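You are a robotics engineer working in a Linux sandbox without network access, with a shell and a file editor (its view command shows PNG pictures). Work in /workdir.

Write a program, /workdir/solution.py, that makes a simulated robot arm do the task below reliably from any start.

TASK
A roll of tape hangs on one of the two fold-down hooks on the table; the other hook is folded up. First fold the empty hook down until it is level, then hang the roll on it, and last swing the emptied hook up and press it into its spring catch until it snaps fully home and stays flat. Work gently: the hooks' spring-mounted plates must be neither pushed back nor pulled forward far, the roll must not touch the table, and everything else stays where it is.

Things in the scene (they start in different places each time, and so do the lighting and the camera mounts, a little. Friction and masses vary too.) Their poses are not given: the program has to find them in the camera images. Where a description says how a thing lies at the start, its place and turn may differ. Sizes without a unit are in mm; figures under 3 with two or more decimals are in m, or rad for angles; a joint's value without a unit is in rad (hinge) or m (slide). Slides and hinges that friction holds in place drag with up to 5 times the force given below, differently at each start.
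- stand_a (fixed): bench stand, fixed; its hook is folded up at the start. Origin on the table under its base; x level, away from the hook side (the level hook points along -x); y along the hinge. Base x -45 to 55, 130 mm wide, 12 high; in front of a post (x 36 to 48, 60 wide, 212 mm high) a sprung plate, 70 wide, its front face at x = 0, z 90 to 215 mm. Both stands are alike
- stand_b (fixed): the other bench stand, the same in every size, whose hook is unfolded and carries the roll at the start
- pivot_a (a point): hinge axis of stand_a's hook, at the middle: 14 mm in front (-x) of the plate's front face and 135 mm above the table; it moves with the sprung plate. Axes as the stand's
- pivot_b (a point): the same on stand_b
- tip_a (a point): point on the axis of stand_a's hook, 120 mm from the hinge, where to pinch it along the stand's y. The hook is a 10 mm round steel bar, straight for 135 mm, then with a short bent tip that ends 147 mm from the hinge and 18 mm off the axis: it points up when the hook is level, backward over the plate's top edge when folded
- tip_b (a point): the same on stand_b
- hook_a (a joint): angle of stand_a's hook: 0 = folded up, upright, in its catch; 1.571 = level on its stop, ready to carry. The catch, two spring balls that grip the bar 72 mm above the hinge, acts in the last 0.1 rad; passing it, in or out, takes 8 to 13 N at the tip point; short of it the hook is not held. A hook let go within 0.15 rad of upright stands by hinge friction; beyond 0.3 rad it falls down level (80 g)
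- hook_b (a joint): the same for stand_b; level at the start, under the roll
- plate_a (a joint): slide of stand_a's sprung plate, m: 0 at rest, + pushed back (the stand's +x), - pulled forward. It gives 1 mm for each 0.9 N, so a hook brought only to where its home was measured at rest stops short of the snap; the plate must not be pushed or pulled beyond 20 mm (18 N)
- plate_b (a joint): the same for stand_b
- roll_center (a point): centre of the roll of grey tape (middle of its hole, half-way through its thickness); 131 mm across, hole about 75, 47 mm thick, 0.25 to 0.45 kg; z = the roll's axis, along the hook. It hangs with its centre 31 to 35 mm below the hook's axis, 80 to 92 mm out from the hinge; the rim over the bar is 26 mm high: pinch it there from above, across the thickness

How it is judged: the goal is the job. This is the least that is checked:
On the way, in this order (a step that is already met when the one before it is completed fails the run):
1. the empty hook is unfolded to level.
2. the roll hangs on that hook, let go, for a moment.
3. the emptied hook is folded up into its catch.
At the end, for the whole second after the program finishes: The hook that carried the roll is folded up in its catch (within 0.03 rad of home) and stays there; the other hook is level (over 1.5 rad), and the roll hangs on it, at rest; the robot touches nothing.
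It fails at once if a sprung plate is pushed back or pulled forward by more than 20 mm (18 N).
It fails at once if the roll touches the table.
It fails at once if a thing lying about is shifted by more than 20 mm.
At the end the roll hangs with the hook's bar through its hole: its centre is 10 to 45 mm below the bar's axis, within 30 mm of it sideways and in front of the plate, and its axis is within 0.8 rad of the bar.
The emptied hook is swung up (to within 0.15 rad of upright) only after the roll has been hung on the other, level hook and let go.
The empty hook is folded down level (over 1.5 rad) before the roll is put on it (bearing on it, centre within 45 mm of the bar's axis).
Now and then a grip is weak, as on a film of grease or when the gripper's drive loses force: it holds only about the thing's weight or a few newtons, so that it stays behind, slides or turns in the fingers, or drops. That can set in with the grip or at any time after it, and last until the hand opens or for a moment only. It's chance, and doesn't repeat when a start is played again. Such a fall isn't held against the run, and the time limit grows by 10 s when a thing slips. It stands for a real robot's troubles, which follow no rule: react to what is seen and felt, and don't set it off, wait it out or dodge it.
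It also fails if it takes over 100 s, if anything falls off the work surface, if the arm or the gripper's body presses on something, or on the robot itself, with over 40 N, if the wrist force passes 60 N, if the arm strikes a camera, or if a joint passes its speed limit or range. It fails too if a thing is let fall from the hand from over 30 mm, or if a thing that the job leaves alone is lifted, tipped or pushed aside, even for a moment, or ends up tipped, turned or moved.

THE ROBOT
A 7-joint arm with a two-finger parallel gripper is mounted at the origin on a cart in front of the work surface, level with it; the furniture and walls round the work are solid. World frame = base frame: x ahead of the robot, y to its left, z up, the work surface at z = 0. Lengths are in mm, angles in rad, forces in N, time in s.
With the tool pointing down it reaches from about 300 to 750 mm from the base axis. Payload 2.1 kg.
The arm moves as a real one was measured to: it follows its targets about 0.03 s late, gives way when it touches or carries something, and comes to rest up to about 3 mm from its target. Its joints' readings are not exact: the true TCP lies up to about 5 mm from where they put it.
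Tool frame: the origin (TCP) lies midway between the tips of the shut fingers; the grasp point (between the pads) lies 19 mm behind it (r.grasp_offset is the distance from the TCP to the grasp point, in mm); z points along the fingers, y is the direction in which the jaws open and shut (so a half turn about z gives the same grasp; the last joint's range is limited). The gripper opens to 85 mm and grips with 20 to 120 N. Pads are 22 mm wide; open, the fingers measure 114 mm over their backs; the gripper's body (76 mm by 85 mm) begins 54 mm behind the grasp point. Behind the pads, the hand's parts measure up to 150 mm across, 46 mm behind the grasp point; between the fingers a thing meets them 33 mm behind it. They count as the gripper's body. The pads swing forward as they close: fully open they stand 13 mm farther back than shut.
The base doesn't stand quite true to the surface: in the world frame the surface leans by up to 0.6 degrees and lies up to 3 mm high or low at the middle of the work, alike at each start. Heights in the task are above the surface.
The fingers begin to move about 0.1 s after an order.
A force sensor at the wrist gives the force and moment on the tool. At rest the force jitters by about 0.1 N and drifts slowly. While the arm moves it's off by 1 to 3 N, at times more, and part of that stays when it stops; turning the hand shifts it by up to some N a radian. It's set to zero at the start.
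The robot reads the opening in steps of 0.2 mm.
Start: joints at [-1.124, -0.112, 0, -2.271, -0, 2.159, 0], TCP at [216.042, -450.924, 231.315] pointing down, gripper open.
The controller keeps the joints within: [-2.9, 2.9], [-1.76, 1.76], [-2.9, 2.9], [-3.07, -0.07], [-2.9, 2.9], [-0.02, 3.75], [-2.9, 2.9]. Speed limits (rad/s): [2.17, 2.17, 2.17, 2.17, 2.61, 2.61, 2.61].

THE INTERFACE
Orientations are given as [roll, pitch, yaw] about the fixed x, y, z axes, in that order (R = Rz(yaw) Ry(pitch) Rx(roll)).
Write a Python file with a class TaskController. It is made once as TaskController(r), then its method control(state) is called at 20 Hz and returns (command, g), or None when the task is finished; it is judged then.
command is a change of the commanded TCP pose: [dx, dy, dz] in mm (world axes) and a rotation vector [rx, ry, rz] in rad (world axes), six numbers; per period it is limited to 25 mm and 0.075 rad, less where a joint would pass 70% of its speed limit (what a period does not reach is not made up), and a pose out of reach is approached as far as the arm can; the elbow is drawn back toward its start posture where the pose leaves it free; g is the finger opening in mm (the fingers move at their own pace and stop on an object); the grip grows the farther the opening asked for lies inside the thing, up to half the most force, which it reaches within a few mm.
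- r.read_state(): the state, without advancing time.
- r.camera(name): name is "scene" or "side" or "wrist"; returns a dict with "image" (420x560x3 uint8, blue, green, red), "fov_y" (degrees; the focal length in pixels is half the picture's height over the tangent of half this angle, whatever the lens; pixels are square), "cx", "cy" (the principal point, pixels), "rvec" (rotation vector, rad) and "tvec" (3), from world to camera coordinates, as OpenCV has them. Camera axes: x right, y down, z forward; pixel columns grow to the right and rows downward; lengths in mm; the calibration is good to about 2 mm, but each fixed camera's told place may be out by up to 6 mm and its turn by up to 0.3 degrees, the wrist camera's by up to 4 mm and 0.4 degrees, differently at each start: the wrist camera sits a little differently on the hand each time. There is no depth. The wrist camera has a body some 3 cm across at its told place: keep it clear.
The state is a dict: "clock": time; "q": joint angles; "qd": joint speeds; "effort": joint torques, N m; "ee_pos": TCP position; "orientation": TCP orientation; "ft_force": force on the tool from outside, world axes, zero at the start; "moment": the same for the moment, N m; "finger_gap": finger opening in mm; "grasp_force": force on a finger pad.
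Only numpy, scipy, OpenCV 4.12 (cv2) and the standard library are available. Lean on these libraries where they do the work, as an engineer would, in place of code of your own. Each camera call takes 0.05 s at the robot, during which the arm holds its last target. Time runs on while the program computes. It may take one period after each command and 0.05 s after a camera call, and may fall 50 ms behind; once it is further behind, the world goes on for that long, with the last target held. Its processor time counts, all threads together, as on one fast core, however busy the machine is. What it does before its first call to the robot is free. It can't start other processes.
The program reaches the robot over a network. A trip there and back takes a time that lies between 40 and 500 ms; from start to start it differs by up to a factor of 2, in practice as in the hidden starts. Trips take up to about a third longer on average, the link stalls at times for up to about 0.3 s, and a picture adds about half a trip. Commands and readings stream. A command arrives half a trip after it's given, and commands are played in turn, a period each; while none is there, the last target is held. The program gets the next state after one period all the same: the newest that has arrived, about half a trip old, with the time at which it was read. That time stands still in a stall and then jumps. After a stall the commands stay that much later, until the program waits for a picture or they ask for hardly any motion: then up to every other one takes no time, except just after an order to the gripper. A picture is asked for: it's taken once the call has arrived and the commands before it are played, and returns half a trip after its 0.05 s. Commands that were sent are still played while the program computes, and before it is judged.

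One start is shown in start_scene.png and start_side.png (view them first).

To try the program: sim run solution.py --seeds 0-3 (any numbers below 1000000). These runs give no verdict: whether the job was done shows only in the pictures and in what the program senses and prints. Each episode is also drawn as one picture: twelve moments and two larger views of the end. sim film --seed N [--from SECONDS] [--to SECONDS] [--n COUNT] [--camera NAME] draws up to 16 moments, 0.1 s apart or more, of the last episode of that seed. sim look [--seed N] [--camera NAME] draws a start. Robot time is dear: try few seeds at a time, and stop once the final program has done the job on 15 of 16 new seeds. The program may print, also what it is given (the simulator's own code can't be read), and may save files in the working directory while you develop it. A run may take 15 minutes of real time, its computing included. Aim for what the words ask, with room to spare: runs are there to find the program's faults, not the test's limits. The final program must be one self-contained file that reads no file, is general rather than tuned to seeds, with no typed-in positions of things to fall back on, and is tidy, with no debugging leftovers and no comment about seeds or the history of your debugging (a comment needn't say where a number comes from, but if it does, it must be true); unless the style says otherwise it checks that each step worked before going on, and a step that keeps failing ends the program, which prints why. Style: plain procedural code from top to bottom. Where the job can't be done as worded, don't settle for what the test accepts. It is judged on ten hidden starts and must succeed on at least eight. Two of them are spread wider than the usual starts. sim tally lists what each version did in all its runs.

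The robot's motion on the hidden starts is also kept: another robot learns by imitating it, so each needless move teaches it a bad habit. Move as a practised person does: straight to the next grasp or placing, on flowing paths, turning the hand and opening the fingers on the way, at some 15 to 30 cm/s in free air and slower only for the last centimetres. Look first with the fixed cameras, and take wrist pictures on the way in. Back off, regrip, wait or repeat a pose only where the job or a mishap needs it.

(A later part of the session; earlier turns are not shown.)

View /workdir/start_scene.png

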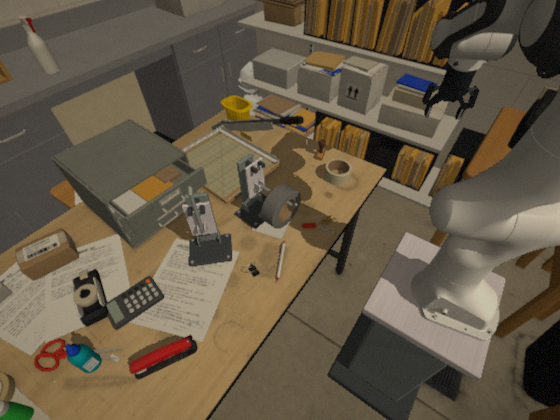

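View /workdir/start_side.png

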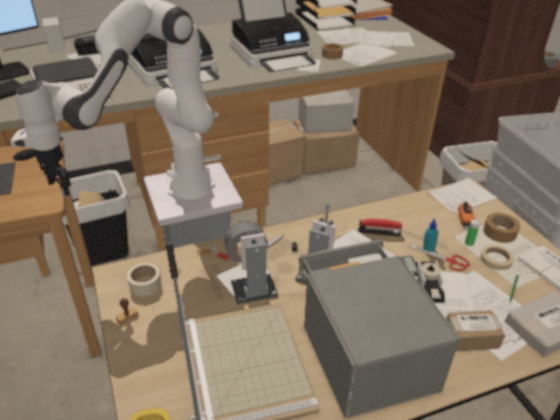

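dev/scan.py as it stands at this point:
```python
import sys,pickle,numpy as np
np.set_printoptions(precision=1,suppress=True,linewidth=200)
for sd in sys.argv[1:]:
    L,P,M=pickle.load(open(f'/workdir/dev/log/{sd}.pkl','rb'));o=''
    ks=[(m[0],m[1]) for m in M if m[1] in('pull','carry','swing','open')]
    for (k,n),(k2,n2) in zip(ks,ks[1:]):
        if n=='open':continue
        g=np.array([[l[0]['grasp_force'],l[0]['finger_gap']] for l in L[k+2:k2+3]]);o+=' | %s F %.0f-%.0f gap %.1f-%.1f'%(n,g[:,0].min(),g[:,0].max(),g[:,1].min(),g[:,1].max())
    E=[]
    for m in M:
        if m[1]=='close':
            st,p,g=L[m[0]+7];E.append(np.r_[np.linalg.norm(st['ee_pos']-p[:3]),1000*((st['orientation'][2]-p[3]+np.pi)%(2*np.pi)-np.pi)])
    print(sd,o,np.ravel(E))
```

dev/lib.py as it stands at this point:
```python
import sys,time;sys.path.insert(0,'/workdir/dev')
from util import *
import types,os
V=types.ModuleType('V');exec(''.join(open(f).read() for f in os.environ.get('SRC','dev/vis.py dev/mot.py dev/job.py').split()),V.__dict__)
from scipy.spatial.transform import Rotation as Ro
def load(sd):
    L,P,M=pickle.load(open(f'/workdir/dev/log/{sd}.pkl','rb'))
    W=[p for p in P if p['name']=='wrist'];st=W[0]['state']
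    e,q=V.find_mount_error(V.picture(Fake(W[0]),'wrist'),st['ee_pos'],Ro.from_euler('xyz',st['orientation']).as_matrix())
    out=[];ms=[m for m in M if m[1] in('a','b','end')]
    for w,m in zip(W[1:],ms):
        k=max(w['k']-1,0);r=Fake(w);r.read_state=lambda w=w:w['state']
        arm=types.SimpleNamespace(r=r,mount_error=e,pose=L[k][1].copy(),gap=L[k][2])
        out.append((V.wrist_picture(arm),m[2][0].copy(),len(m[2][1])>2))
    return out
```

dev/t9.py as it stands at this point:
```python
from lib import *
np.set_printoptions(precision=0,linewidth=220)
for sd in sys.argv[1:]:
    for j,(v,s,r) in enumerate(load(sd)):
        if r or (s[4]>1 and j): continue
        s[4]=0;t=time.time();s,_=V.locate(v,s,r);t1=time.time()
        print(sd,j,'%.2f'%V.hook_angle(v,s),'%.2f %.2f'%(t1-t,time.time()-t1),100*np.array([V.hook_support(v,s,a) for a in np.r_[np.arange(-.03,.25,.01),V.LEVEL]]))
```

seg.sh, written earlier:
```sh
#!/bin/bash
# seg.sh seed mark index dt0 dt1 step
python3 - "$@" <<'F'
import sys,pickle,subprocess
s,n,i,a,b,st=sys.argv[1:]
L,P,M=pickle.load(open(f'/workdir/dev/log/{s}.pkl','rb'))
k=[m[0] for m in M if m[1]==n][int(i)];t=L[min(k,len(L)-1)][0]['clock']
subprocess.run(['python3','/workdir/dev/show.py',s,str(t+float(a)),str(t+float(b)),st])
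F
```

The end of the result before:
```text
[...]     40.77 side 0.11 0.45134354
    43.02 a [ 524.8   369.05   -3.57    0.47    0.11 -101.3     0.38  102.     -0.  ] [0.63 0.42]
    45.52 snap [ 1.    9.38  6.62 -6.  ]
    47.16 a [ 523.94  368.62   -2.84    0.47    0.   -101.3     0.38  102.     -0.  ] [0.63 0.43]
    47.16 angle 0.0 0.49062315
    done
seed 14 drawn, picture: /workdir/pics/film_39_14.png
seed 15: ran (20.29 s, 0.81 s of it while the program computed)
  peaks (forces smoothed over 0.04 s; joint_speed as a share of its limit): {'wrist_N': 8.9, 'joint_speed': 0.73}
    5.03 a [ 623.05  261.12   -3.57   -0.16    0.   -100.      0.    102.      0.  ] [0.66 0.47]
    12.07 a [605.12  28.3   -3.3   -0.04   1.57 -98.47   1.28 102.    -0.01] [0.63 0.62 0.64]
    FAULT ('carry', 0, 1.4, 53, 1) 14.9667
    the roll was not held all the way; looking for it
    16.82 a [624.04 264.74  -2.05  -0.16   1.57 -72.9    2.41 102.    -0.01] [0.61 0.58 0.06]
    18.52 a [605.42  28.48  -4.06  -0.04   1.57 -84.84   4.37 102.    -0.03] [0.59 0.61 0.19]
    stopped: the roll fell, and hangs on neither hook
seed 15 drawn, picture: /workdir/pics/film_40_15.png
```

```bash
cd /workdir; sim film --seed 15 --from 14.9 --to 19.4 --n 16 --camera scene;  python3 - <<'E'
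import pickle,numpy as np
np.set_printoptions(precision=2,suppress=True,linewidth=200)
L,P,M=pickle.load(open(f'/workdir/dev/log/15.pkl','rb'));Q=np.array([l[0]['qd'] for l in L]);Q=Q/np.array([2.17]*4+[2.61]*3)
k=abs(Q).max(1).argmax()
for i in range(k-14,k+8): print(L[i][0]['clock'],Q[i],(L[i][1]-L[i-1][1])*20)
E
```

```text
picture: /workdir/pics/part_0_15.png
9.4833 [ 0.02  0.   -0.02  0.   -0.    0.    0.  ] [  1.96 -19.22 144.74   0.13  -0.02]
9.525 [ 0.02  0.01 -0.02 -0.03  0.   -0.02  0.  ] [  3.6  -35.38 174.99   0.23  -0.04]
9.5917 [ 0.03  0.03 -0.02 -0.04 -0.    0.    0.01] [  6.12 -60.12 202.34   0.4   -0.06]
9.6417 [ 0.02  0.01 -0.02 -0.01  0.    0.02  0.  ] [  9.38 -92.14 220.63   0.61  -0.09]
9.6833 [ 0.02 -0.01 -0.02  0.01  0.    0.02  0.  ] [  12.9  -126.67  222.62    0.84   -0.13]
9.7333 [ 0.01 -0.03 -0.02  0.02  0.02 -0.   -0.  ] [  14.66 -143.97  193.54    0.95   -0.15]
9.7833 [ 0.01 -0.06 -0.01  0.01  0.04 -0.04 -0.05] [  14.93 -146.64  158.45    0.97   -0.15]
9.8417 [ 0.01 -0.1  -0.    0.01  0.08 -0.09 -0.1 ] [  15.19 -149.15  134.22    0.99   -0.15]
9.8833 [ 0.01 -0.14 -0.    0.01  0.1  -0.11 -0.15] [  15.16 -148.87  113.58    0.98   -0.15]
9.9417 [ 0.   -0.19 -0.01  0.01  0.14 -0.14 -0.25] [  15.13 -148.56   98.01    0.98   -0.15]
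9.9917 [-0.   -0.23 -0.03  0.01  0.18 -0.16 -0.37] [  15.1  -148.26   85.34    0.98   -0.15]
10.0333 [-0.   -0.25 -0.06  0.    0.22 -0.17 -0.49] [  15.07 -147.97   74.79    0.98   -0.15]
10.0833 [-0.02 -0.27 -0.08 -0.    0.26 -0.18 -0.64] [  15.04 -147.69   65.82    0.98   -0.15]
10.125 [-0.04 -0.27 -0.1  -0.01  0.28 -0.17 -0.71] [  15.01 -147.42   57.96    0.97   -0.15]
10.175 [-0.05 -0.25 -0.13 -0.02  0.27 -0.15 -0.73] [  14.99 -147.15   50.97    0.97   -0.15]
10.2417 [-0.04 -0.18 -0.15 -0.03  0.22 -0.12 -0.7 ] [  14.96 -146.9    44.9     0.97   -0.15]
10.2917 [-0.02 -0.13 -0.15 -0.02  0.19 -0.1  -0.67] [  14.94 -146.65   39.19    0.97   -0.15]
10.3417 [-0.01 -0.09 -0.15 -0.    0.17 -0.1  -0.63] [  14.91 -146.42   34.1     0.97   -0.15]
10.3917 [-0.   -0.08 -0.15  0.    0.15 -0.1  -0.61] [  14.89 -146.2    29.32    0.97   -0.15]
10.4417 [-0.01 -0.08 -0.15  0.01  0.13 -0.11 -0.6 ] [  14.87 -145.99   24.88    0.97   -0.15]
10.4833 [-0.01 -0.08 -0.15  0.02  0.12 -0.13 -0.59] [  14.85 -145.79   20.67    0.96   -0.15]
10.5333 [-0.02 -0.07 -0.15  0.04  0.11 -0.14 -0.58] [  14.83 -145.61   16.68    0.96   -0.15]
```

View /workdir/pics/part_0_15.png

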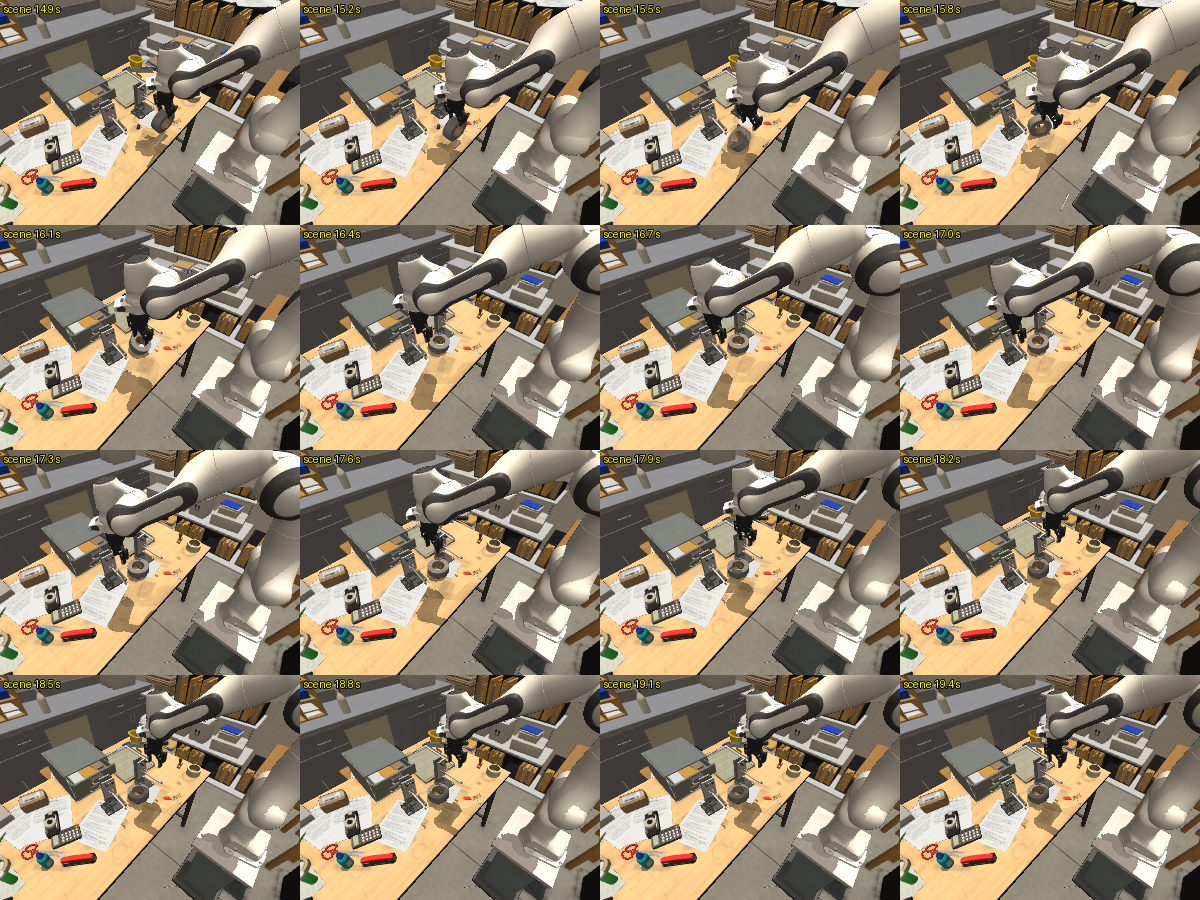

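```bash
cd /workdir; dev/seg.sh 14 carry 0 0 1.0 1; python3 dev/scan.py 15; cat > dev/t11.py <<'E'
from lib import *
np.set_printoptions(precision=0,linewidth=220)
D=load(14);I=[]
for j in (1,3,7,9):
    v,s,r=D[j];A=np.arange(-.02,1.62,.02);S=np.array([V.hook_support(v,s,a) for a in A]);print(j,A[S.argmax()],100*S)
    s[4]=A[S.argmax()];I.append(draw(V,v,[(V.stand_frames(s),V.stand_edges(s,v,False))],k=2,crop=(0,0,560,340)))
cv2.imwrite('dev/a.png',grid(I,2))
E
python3 dev/t11.py;  python3 dev/t9.py 3 4 5 6 7 9 10 11 12 13 2>&1 | tail -3
```

View /workdir/dev/a.png

```text
-- carry
20.88 cmd [-101.3    0.4  147.8] ee [-101.6   -0.7  147.5] F [   0.6    0.4   -1.2] M [  -1.3   -0.9   -0.1] g 38 45.5 65
20.92 cmd [-101.4    0.4  149.4] ee [-101.7   -0.7  147.3] F [  -0.3    0.4    1.1] M [  -1.1    0.7   -0.0] g 38 45.5 65
20.98 cmd [-101.5    0.3  151.8] ee [-101.7   -0.7  147.3] F [   0.3    0.6    1.2] M [  -0.5   -0.3   -0.1] g 38 45.5 65
21.02 cmd [-101.8    0.3  155.4] ee [-101.7   -0.7  147.3] F [   0.3    0.5    1.5] M [  -0.6   -0.5   -0.1] g 38 45.5 65
21.07 cmd [-102.5    0.3  160.5] ee [-101.7   -0.7  147.3] F [   0.3    0.7    1.6] M [  -0.3   -0.5   -0.1] g 38 45.5 65
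21.12 cmd [-104.5    0.4  167.3] ee [-101.7   -0.7  147.3] F [   0.4    0.7    1.4] M [  -0.2   -0.6   -0.1] g 38 45.5 65
21.17 cmd [-108.1    0.6  174.2] ee [-101.7   -0.7  147.4] F [   0.2    0.8    0.5] M [  -0.0   -0.7   -0.1] g 38 45.5 65
21.23 cmd [-114.0    0.8  180.0] ee [-101.6   -0.7  147.6] F [   0.3    1.0   -1.9] M [   0.1   -0.7   -0.2] g 38 45.5 65
21.27 cmd [-122.0    1.2  184.2] ee [-101.6   -0.7  147.8] F [   0.3    0.5   -4.1] M [  -1.3   -1.2   -0.0] g 38 45.5 64
21.32 cmd [-131.7    1.4  186.8] ee [-101.9   -1.1  149.0] F [   0.4    0.1   -5.5] M [  -1.5   -0.7   -0.0] g 38 46.8 9
21.38 cmd [-142.4    1.3  188.3] ee [-102.2   -1.5  151.9] F [  -0.0    0.3   -6.0] M [  -1.7   -0.9   -0.1] g 38 46.8 8
21.43 cmd [-153.3    0.5  189.0] ee [-102.8   -1.7  157.2] F [   1.0   -0.5   -6.5] M [  -1.8   -2.0   -0.0] g 38 46.8 8
21.48 cmd [-164.2   -0.9  189.3] ee [-104.3   -1.7  164.9] F [   0.8    0.2   -5.3] M [  -1.9   -2.1   -0.2] g 38 46.8 8
21.52 cmd [-174.9   -3.3  189.4] ee [-106.9   -1.4  172.3] F [   1.9   -0.9   -4.2] M [  -1.6   -4.0   -0.1] g 38 46.8 8
21.57 cmd [-185.4   -6.6  189.6] ee [-113.5   -0.8  181.8] F [   3.1    0.1   -3.3] M [  -1.2   -4.6   -0.1] g 38 46.8 8
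21.62 cmd [-195.5  -10.9  190.0] ee [-122.3   -0.2  187.3] F [   2.7    0.8   -1.6] M [  -1.1   -3.7   -0.1] g 38 46.8 8
21.67 cmd [-205.3  -16.0  190.4] ee [-131.5    0.1  189.5] F [   1.5    0.3   -1.5] M [  -0.6   -3.4   -0.1] g 38 46.8 8
21.73 cmd [-214.6  -21.8  190.9] ee [-146.4   -0.1  189.5] F [   0.7    0.4   -3.5] M [  -0.6   -0.6    0.1] g 38 46.8 8
21.77 cmd [-223.6  -28.2  191.4] ee [-158.9   -0.9  188.4] F [   0.3    1.4   -3.7] M [  -0.5    0.8    0.1] g 38 46.8 8
21.82 cmd [-232.1  -35.1  191.8] ee [-168.4   -2.2  187.7] F [   0.9    1.3   -4.7] M [   0.1    0.4    0.1] g 38 46.8 8
21.87 cmd [-240.2  -42.5  192.2] ee [-178.7   -4.8  187.3] F [   0.2    1.0   -5.2] M [   0.3   -0.5    0.0] g 38 46.8 8
15  | pull F 27-36 gap 8.3-8.3 | carry F 0-64 gap 38.1-53.0 [ 1.3 -0.6  1.5 -0.2]
1 0.0 [ 7. 36. 28. 15. 10.  4.  8. 12.  3.  6.  9. 14.  6.  4.  5.  3.  2.  2.  1.  2.  3.  4.  2.  2.  1.  2.  3.  3.  2.  2.  3.  3.  3.  2.  1.  1.  1.  2.  2.  3.  4.  3.  2.  2.  2.  3.  4.  5.  7.  5.  3.  2.  2.  2.
  3.  3.  3.  2.  2.  2.  2.  2.  2.  2.  2.  2.  2.  2.  2.  2.  2.  2.  2.  2.  2.  2.  2.  2.  2.  2.  2.  2.]
3 1.58 [ 5. 13. 10.  8. 10.  7.  8. 12.  4.  8.  4. 16.  7.  2.  5.  4.  2.  3.  2.  2.  3.  3.  3.  1.  1.  1.  3.  3.  3.  3.  4.  4.  3.  3.  1.  2.  2.  3.  3.  5.  7.  5.  5.  5.  5.  5.  6.  6.  8.  8.  7.  5.  5.  6.
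  7.  8.  8.  9.  9.  9. 11. 14. 15. 15. 16. 14. 14. 13. 13. 14. 15. 17. 18. 18. 19. 24. 32. 40. 42. 43. 44. 41.]
7 0.7 [10. 11.  4.  3.  2.  4. 19. 10. 21. 22. 14. 14.  8. 12.  7.  4.  5.  7.  5.  2. 10.  3.  3.  7.  9. 10. 12. 13. 12.  8.  7.  6. 10. 12. 18. 31. 36. 19. 11. 11.  6.  2.  4.  5.  4.  5.  5.  9. 10.  9.  9.  6.  7.  6.
  5.  4.  4.  5.  5.  5.  4.  4.  3.  3.  2.  2.  2.  2.  2.  2.  2.  1.  1.  3.  4.  4.  6. 10. 12. 12. 10.  7.]
9 0.09999999999999999 [ 5.  7.  6.  4.  4. 10. 45. 32. 15.  9. 10. 13. 12.  7. 11.  5.  9.  5.  2.  2.  7.  5.  9. 12.  9. 10.  7.  5.  5.  4.  3.  3.  2.  3.  3.  1.  2.  2.  3.  3.  3.  3.  3.  2.  2.  7.  9.  9.  5.  2.  2.  3.  3.  2.
  2.  2.  3.  2.  2.  2.  2.  2.  2.  1.  1.  1.  1.  2.  2.  2.  2.  1.  2.  2.  2.  2.  5.  7.  7. 11. 12. 12.]
    print(sd,j,'%.2f'%V.hook_angle(v,s),'%.2f %.2f'%(t1-t,time.time()-t1),100*np.array([V.hook_support(v,s,a) for a in np.r_[np.arange(-.03,.25,.01),V.LEVEL]]))
                      ~~~~~~~~~~~~^^^^^
TypeError: hook_angle() missing 1 required positional argument: 'most'
```

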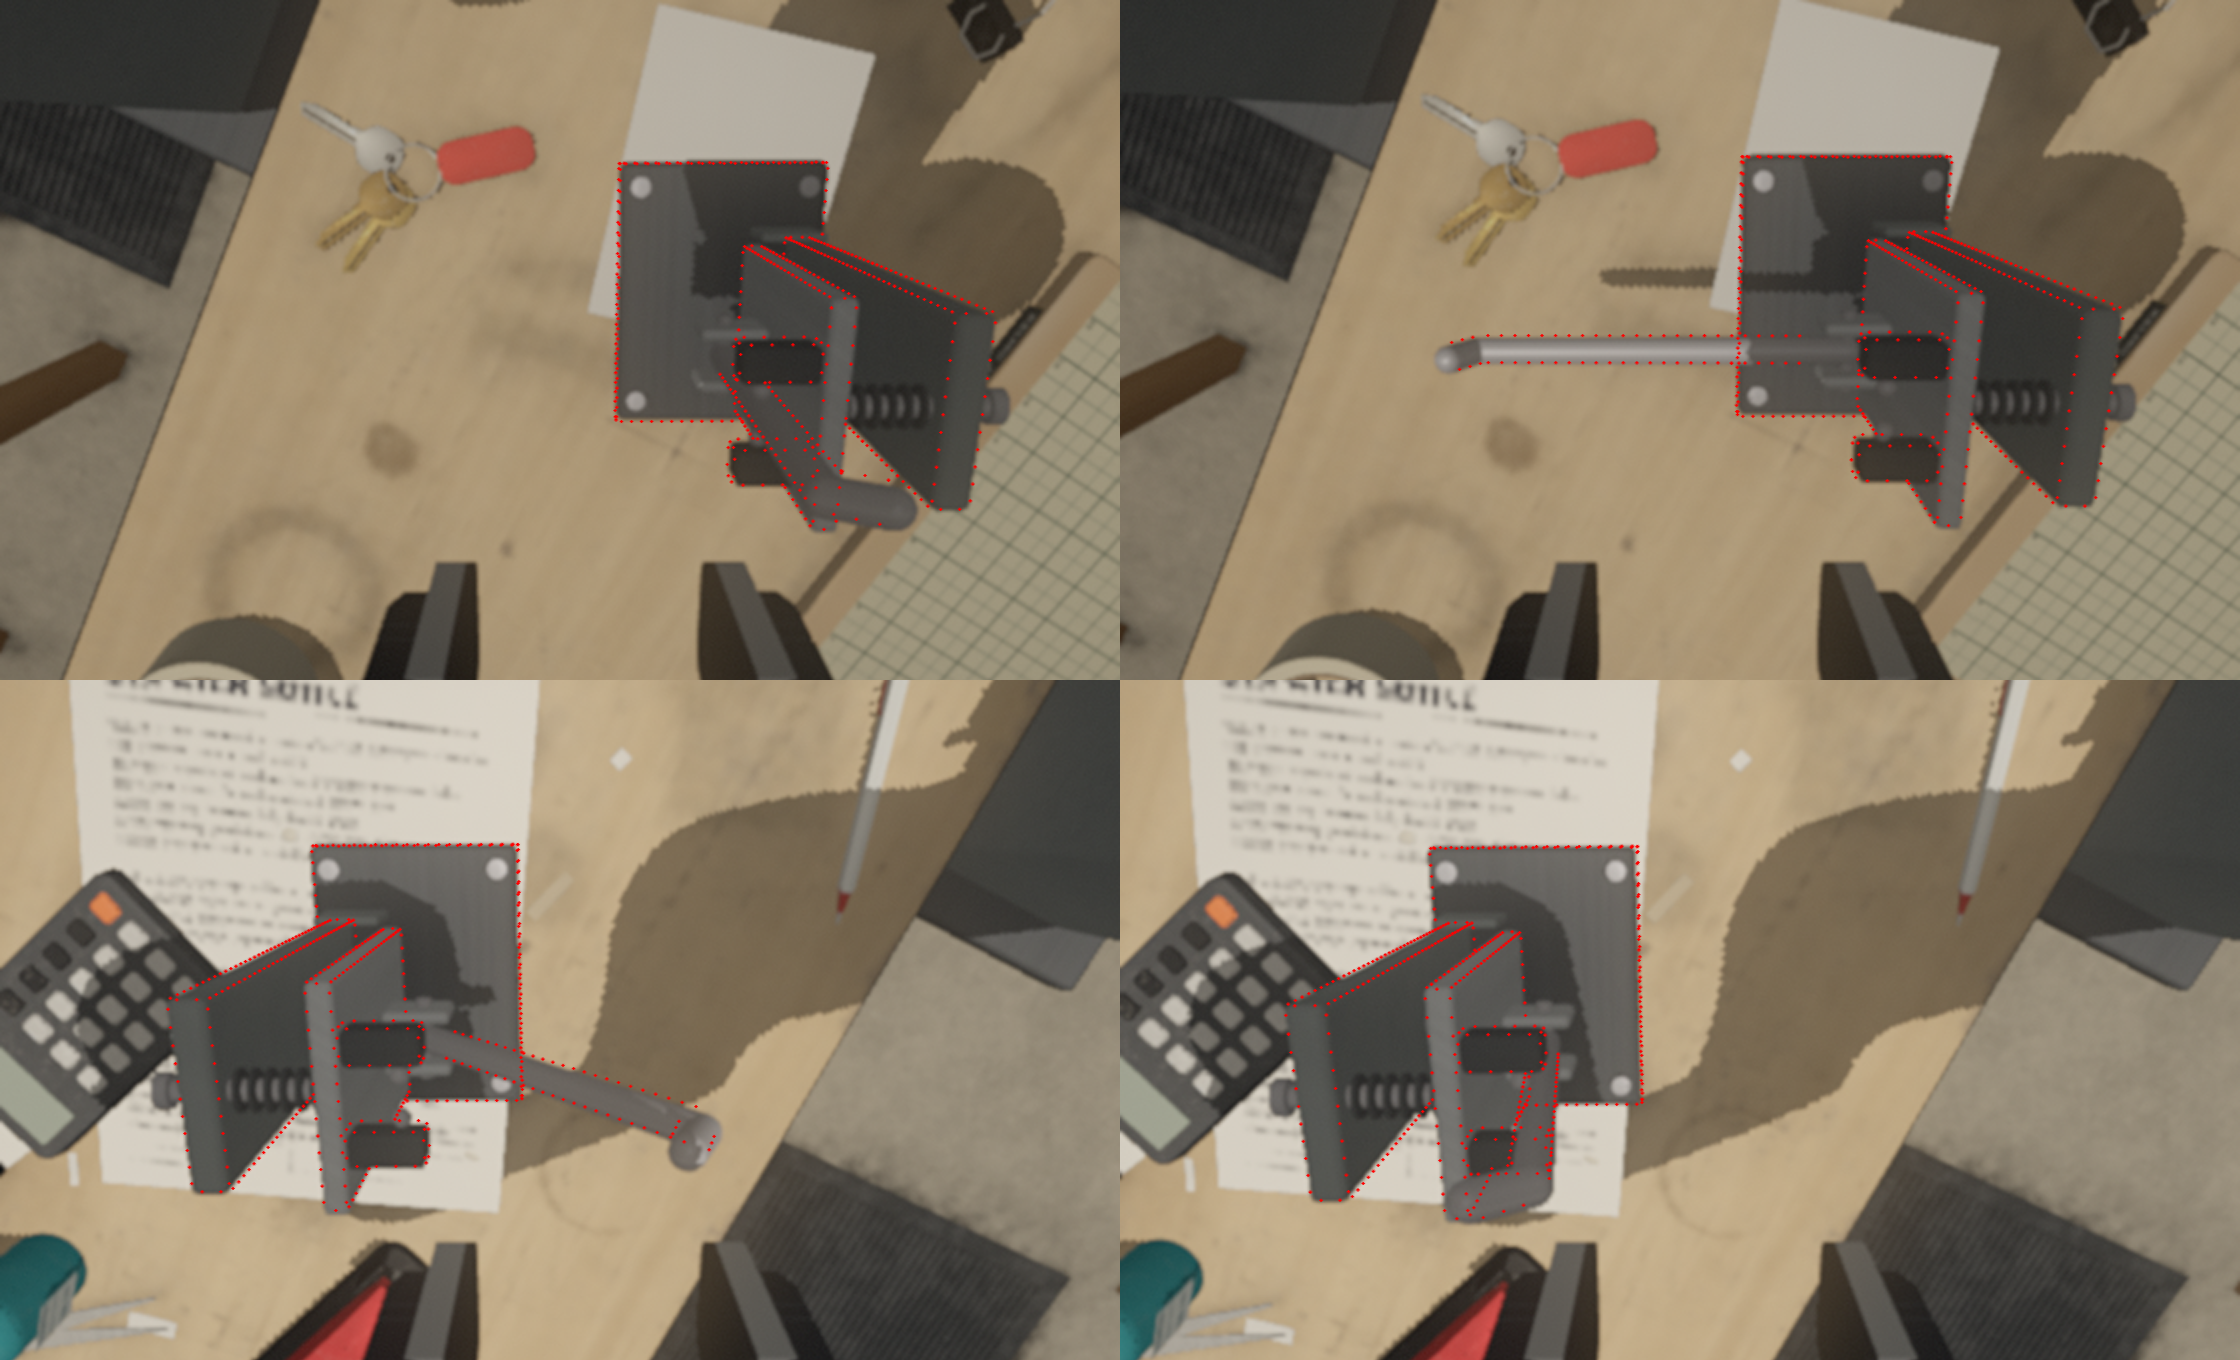

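```bash
cd /workdir; cat > dev/t12.py <<'E'
from lib import *
np.set_printoptions(precision=1,linewidth=220)
for sd in (2,3,4,5,6,7,8,9,10,11,12,13,15):
    L,P,M=pickle.load(open(f'dev/log/{sd}.pkl','rb'));k0=[m[0] for m in M if m[1]=='pull'][0];k=[m[0] for m in M if m[1]=='open'][0];s=[m for m in M if m[1]=='a'][0][2][0]
    f0=L[k0-3][0]['ft_force'][2]
    print(sd,'Fz',np.array([L[i][0]['ft_force'][2]-f0 for i in range(k-14,k+6,2)]),'ee-cmd',np.array([L[i][0]['ee_pos'][2]-L[i][1][2] for i in (k-4,k,k+4)]),'z %.1f'%(L[k+4][0]['ee_pos'][2]-s[2]))
np.set_printoptions(precision=0)
for sd in (0,1,2,3,4,5,6,7,8,9,10,11,12,13,14):
    D=load(sd)
    for j,(v,s,r) in enumerate(D):
        if j==0 or (j==len(D)-1 and not r) or (sd,j)==(14,10):
            s[4]=0;s,_=V.locate(v,s,False);S=100*np.array([V.hook_support(v,s,a) for a in np.arange(-.02,.3,.01)])
            print(sd,j,'home %.0f  other %.0f at %.2f'%(S[:6].max(),S[8:].max(),S[8:].argmax()*.01+.06))
E
python3 dev/t12.py
cat > dev/t13.py <<'E'
from lib import *
np.set_printoptions(precision=2,linewidth=220)
for i in range(20):
    d=Fake(pickle.load(open(f'dev/st/s{i}.pkl','rb')));vs=[V.picture(d,n) for n in('scene','side')];o=[]
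    for x in V.stand_candidates(vs,5):
        s=V.new_stand(*x,0)
        pts=np.array([(x,y,12) for x in(-30,0,35) for y in(-45,0,45)]+[(42,y,z) for y in(-15,15) for z in(50,100,150,195)]+[(4,y,z) for y in(-20,20) for z in(110,150,195)])
        c=np.vstack([V.sample(v['image'],V.project(v,V.to_world(s,pts))[None])[0].astype(float) for v in vs[:1]])
        sat=(c.max(1)-c.min(1))/(c.max(1)+10);o.append([(sat<.25).mean(),np.median(sat)])
    print(i,np.array(o).T.ravel())
E
python3 dev/t13.py
```

```text
2 Fz [0.4 0.5 0.9 0.9 0.7 1.  0.9 3.5 3.7 4.2] ee-cmd [3.7 4.  3.4] z 136.5
3 Fz [2.  0.5 0.7 1.5 1.3 2.  1.2 4.9 3.5 4.2] ee-cmd [7.4 3.8 3.3] z 137.3
4 Fz [ 0.8 -0.5  0.7  0.5  0.9  1.6  1.3  3.   4.8  4. ] ee-cmd [6.7 5.  4.3] z 138.2
5 Fz [0.9 0.5 1.1 0.9 1.5 2.1 2.2 2.6 2.8 5.5] ee-cmd [6.3 4.5 3.7] z 136.7
6 Fz [0.8 1.2 1.4 1.4 1.4 1.9 1.8 2.9 2.2 3.4] ee-cmd [6.8 3.7 3.2] z 137.2
7 Fz [-0.4  0.9  0.6  0.9  0.8  0.9  1.8  3.2  5.8  4.9] ee-cmd [6.8 4.  3.2] z 138.6
8 Fz [ 1.2  0.9 -0.2  0.4  0.5  0.6  1.5  5.7  3.6  2.5] ee-cmd [7.2 2.9 2.6] z 137.9
9 Fz [1.  0.9 0.7 1.5 0.8 1.8 2.  4.6 6.  5.1] ee-cmd [4.8 4.7 4. ] z 134.1
10 Fz [-0.3  0.4  0.7  0.3  0.7  0.9  1.5  4.6  3.9  5. ] ee-cmd [7.4 4.3 3.8] z 138.3
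11 Fz [-0.4 -0.3 -0.   0.7  1.2  0.8  1.4  4.5  5.3  5.6] ee-cmd [8.  4.2 3.6] z 139.0
12 Fz [-0.4  1.2  1.5  0.7  0.2  1.4  1.4  8.2  4.9  5.6] ee-cmd [7.2 4.1 3.8] z 137.7
13 Fz [1.  1.7 1.6 0.9 0.9 1.2 1.7 7.5 5.1 5.1] ee-cmd [5.8 4.  3.6] z 134.5
15 Fz [-1.7 -0.4 -0.3  0.4  0.6  0.7  1.   7.9  5.8  6.4] ee-cmd [9.8 6.3 5.9] z 140.7
0 0 home 51  other 33 at 0.18
0 3 home 29  other 38 at 0.11
1 0 home 60  other 33 at 0.07
1 3 home 48  other 32 at 0.14
2 0 home 60  other 34 at 0.07
2 7 home 48  other 34 at 0.17
3 0 home 37  other 30 at 0.08
4 0 home 58  other 38 at 0.19
4 4 home 58  other 35 at 0.07
5 0 home 56  other 39 at 0.09
6 0 home 61  other 30 at 0.06
6 4 home 57  other 30 at 0.07
7 0 home 36  other 29 at 0.12
7 4 home 47  other 34 at 0.13
8 0 home 60  other 38 at 0.06
8 4 home 45  other 37 at 0.10
9 0 home 49  other 33 at 0.15
9 4 home 51  other 32 at 0.16
10 0 home 51  other 34 at 0.07
10 4 home 62  other 32 at 0.06
11 0 home 55  other 26 at 0.13
11 4 home 39  other 28 at 0.08
12 0 home 55  other 30 at 0.17
12 4 home 61  other 32 at 0.06
13 0 home 33  other 20 at 0.15
13 4 home 44  other 25 at 0.18
14 0 home 59  other 23 at 0.06
14 10 home 27  other 49 at 0.10
14 11 home 49  other 30 at 0.10
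0 [0.96 1.   0.96 0.04 0.96 0.12 0.11 0.14 0.41 0.15]
1 [0.83 1.   0.83 0.3  0.83 0.1  0.11 0.23 0.47 0.22]
2 [1.   1.   0.04 0.   0.43 0.06 0.09 0.41 0.42 0.4 ]
3 [1.   1.   0.83 0.57 0.26 0.06 0.06 0.13 0.19 0.4 ]
4 [1.   1.   0.87 0.13 0.7  0.15 0.11 0.17 0.39 0.16]
5 [1.   1.   0.52 0.87 0.22 0.1  0.11 0.25 0.12 0.41]
6 [1.   1.   0.35 0.52 0.91 0.1  0.07 0.36 0.22 0.15]
7 [1.   1.   0.22 0.87 0.57 0.14 0.1  0.29 0.18 0.21]
8 [0.96 1.   0.3  0.74 0.   0.19 0.18 0.44 0.22 0.47]
9 [1.   1.   0.96 0.3  0.65 0.03 0.04 0.11 0.34 0.16]
10 [1.   1.   0.87 0.43 0.17 0.15 0.17 0.21 0.26 0.44]
11 [1.   1.   0.3  0.   0.87 0.1  0.06 0.35 0.42 0.16]
12 [1.   1.   0.39 0.96 0.35 0.07 0.04 0.39 0.11 0.38]
13 [1.   1.   0.17 1.   0.61 0.04 0.06 0.41 0.13 0.15]
14 [0.91 1.   0.65 0.83 0.   0.15 0.11 0.22 0.17 0.44]
15 [1.   1.   0.91 0.35 0.65 0.09 0.08 0.16 0.41 0.15]
16 [1.   1.   0.09 0.96 0.43 0.08 0.09 0.44 0.13 0.4 ]
17 [1.   1.   0.3  0.78 0.   0.14 0.12 0.46 0.16 0.48]
18 [1.   1.   0.78 0.3  0.04 0.14 0.14 0.22 0.4  0.45]
19 [1.   1.   0.3  0.22 0.87 0.09 0.09 0.43 0.44 0.18]
```

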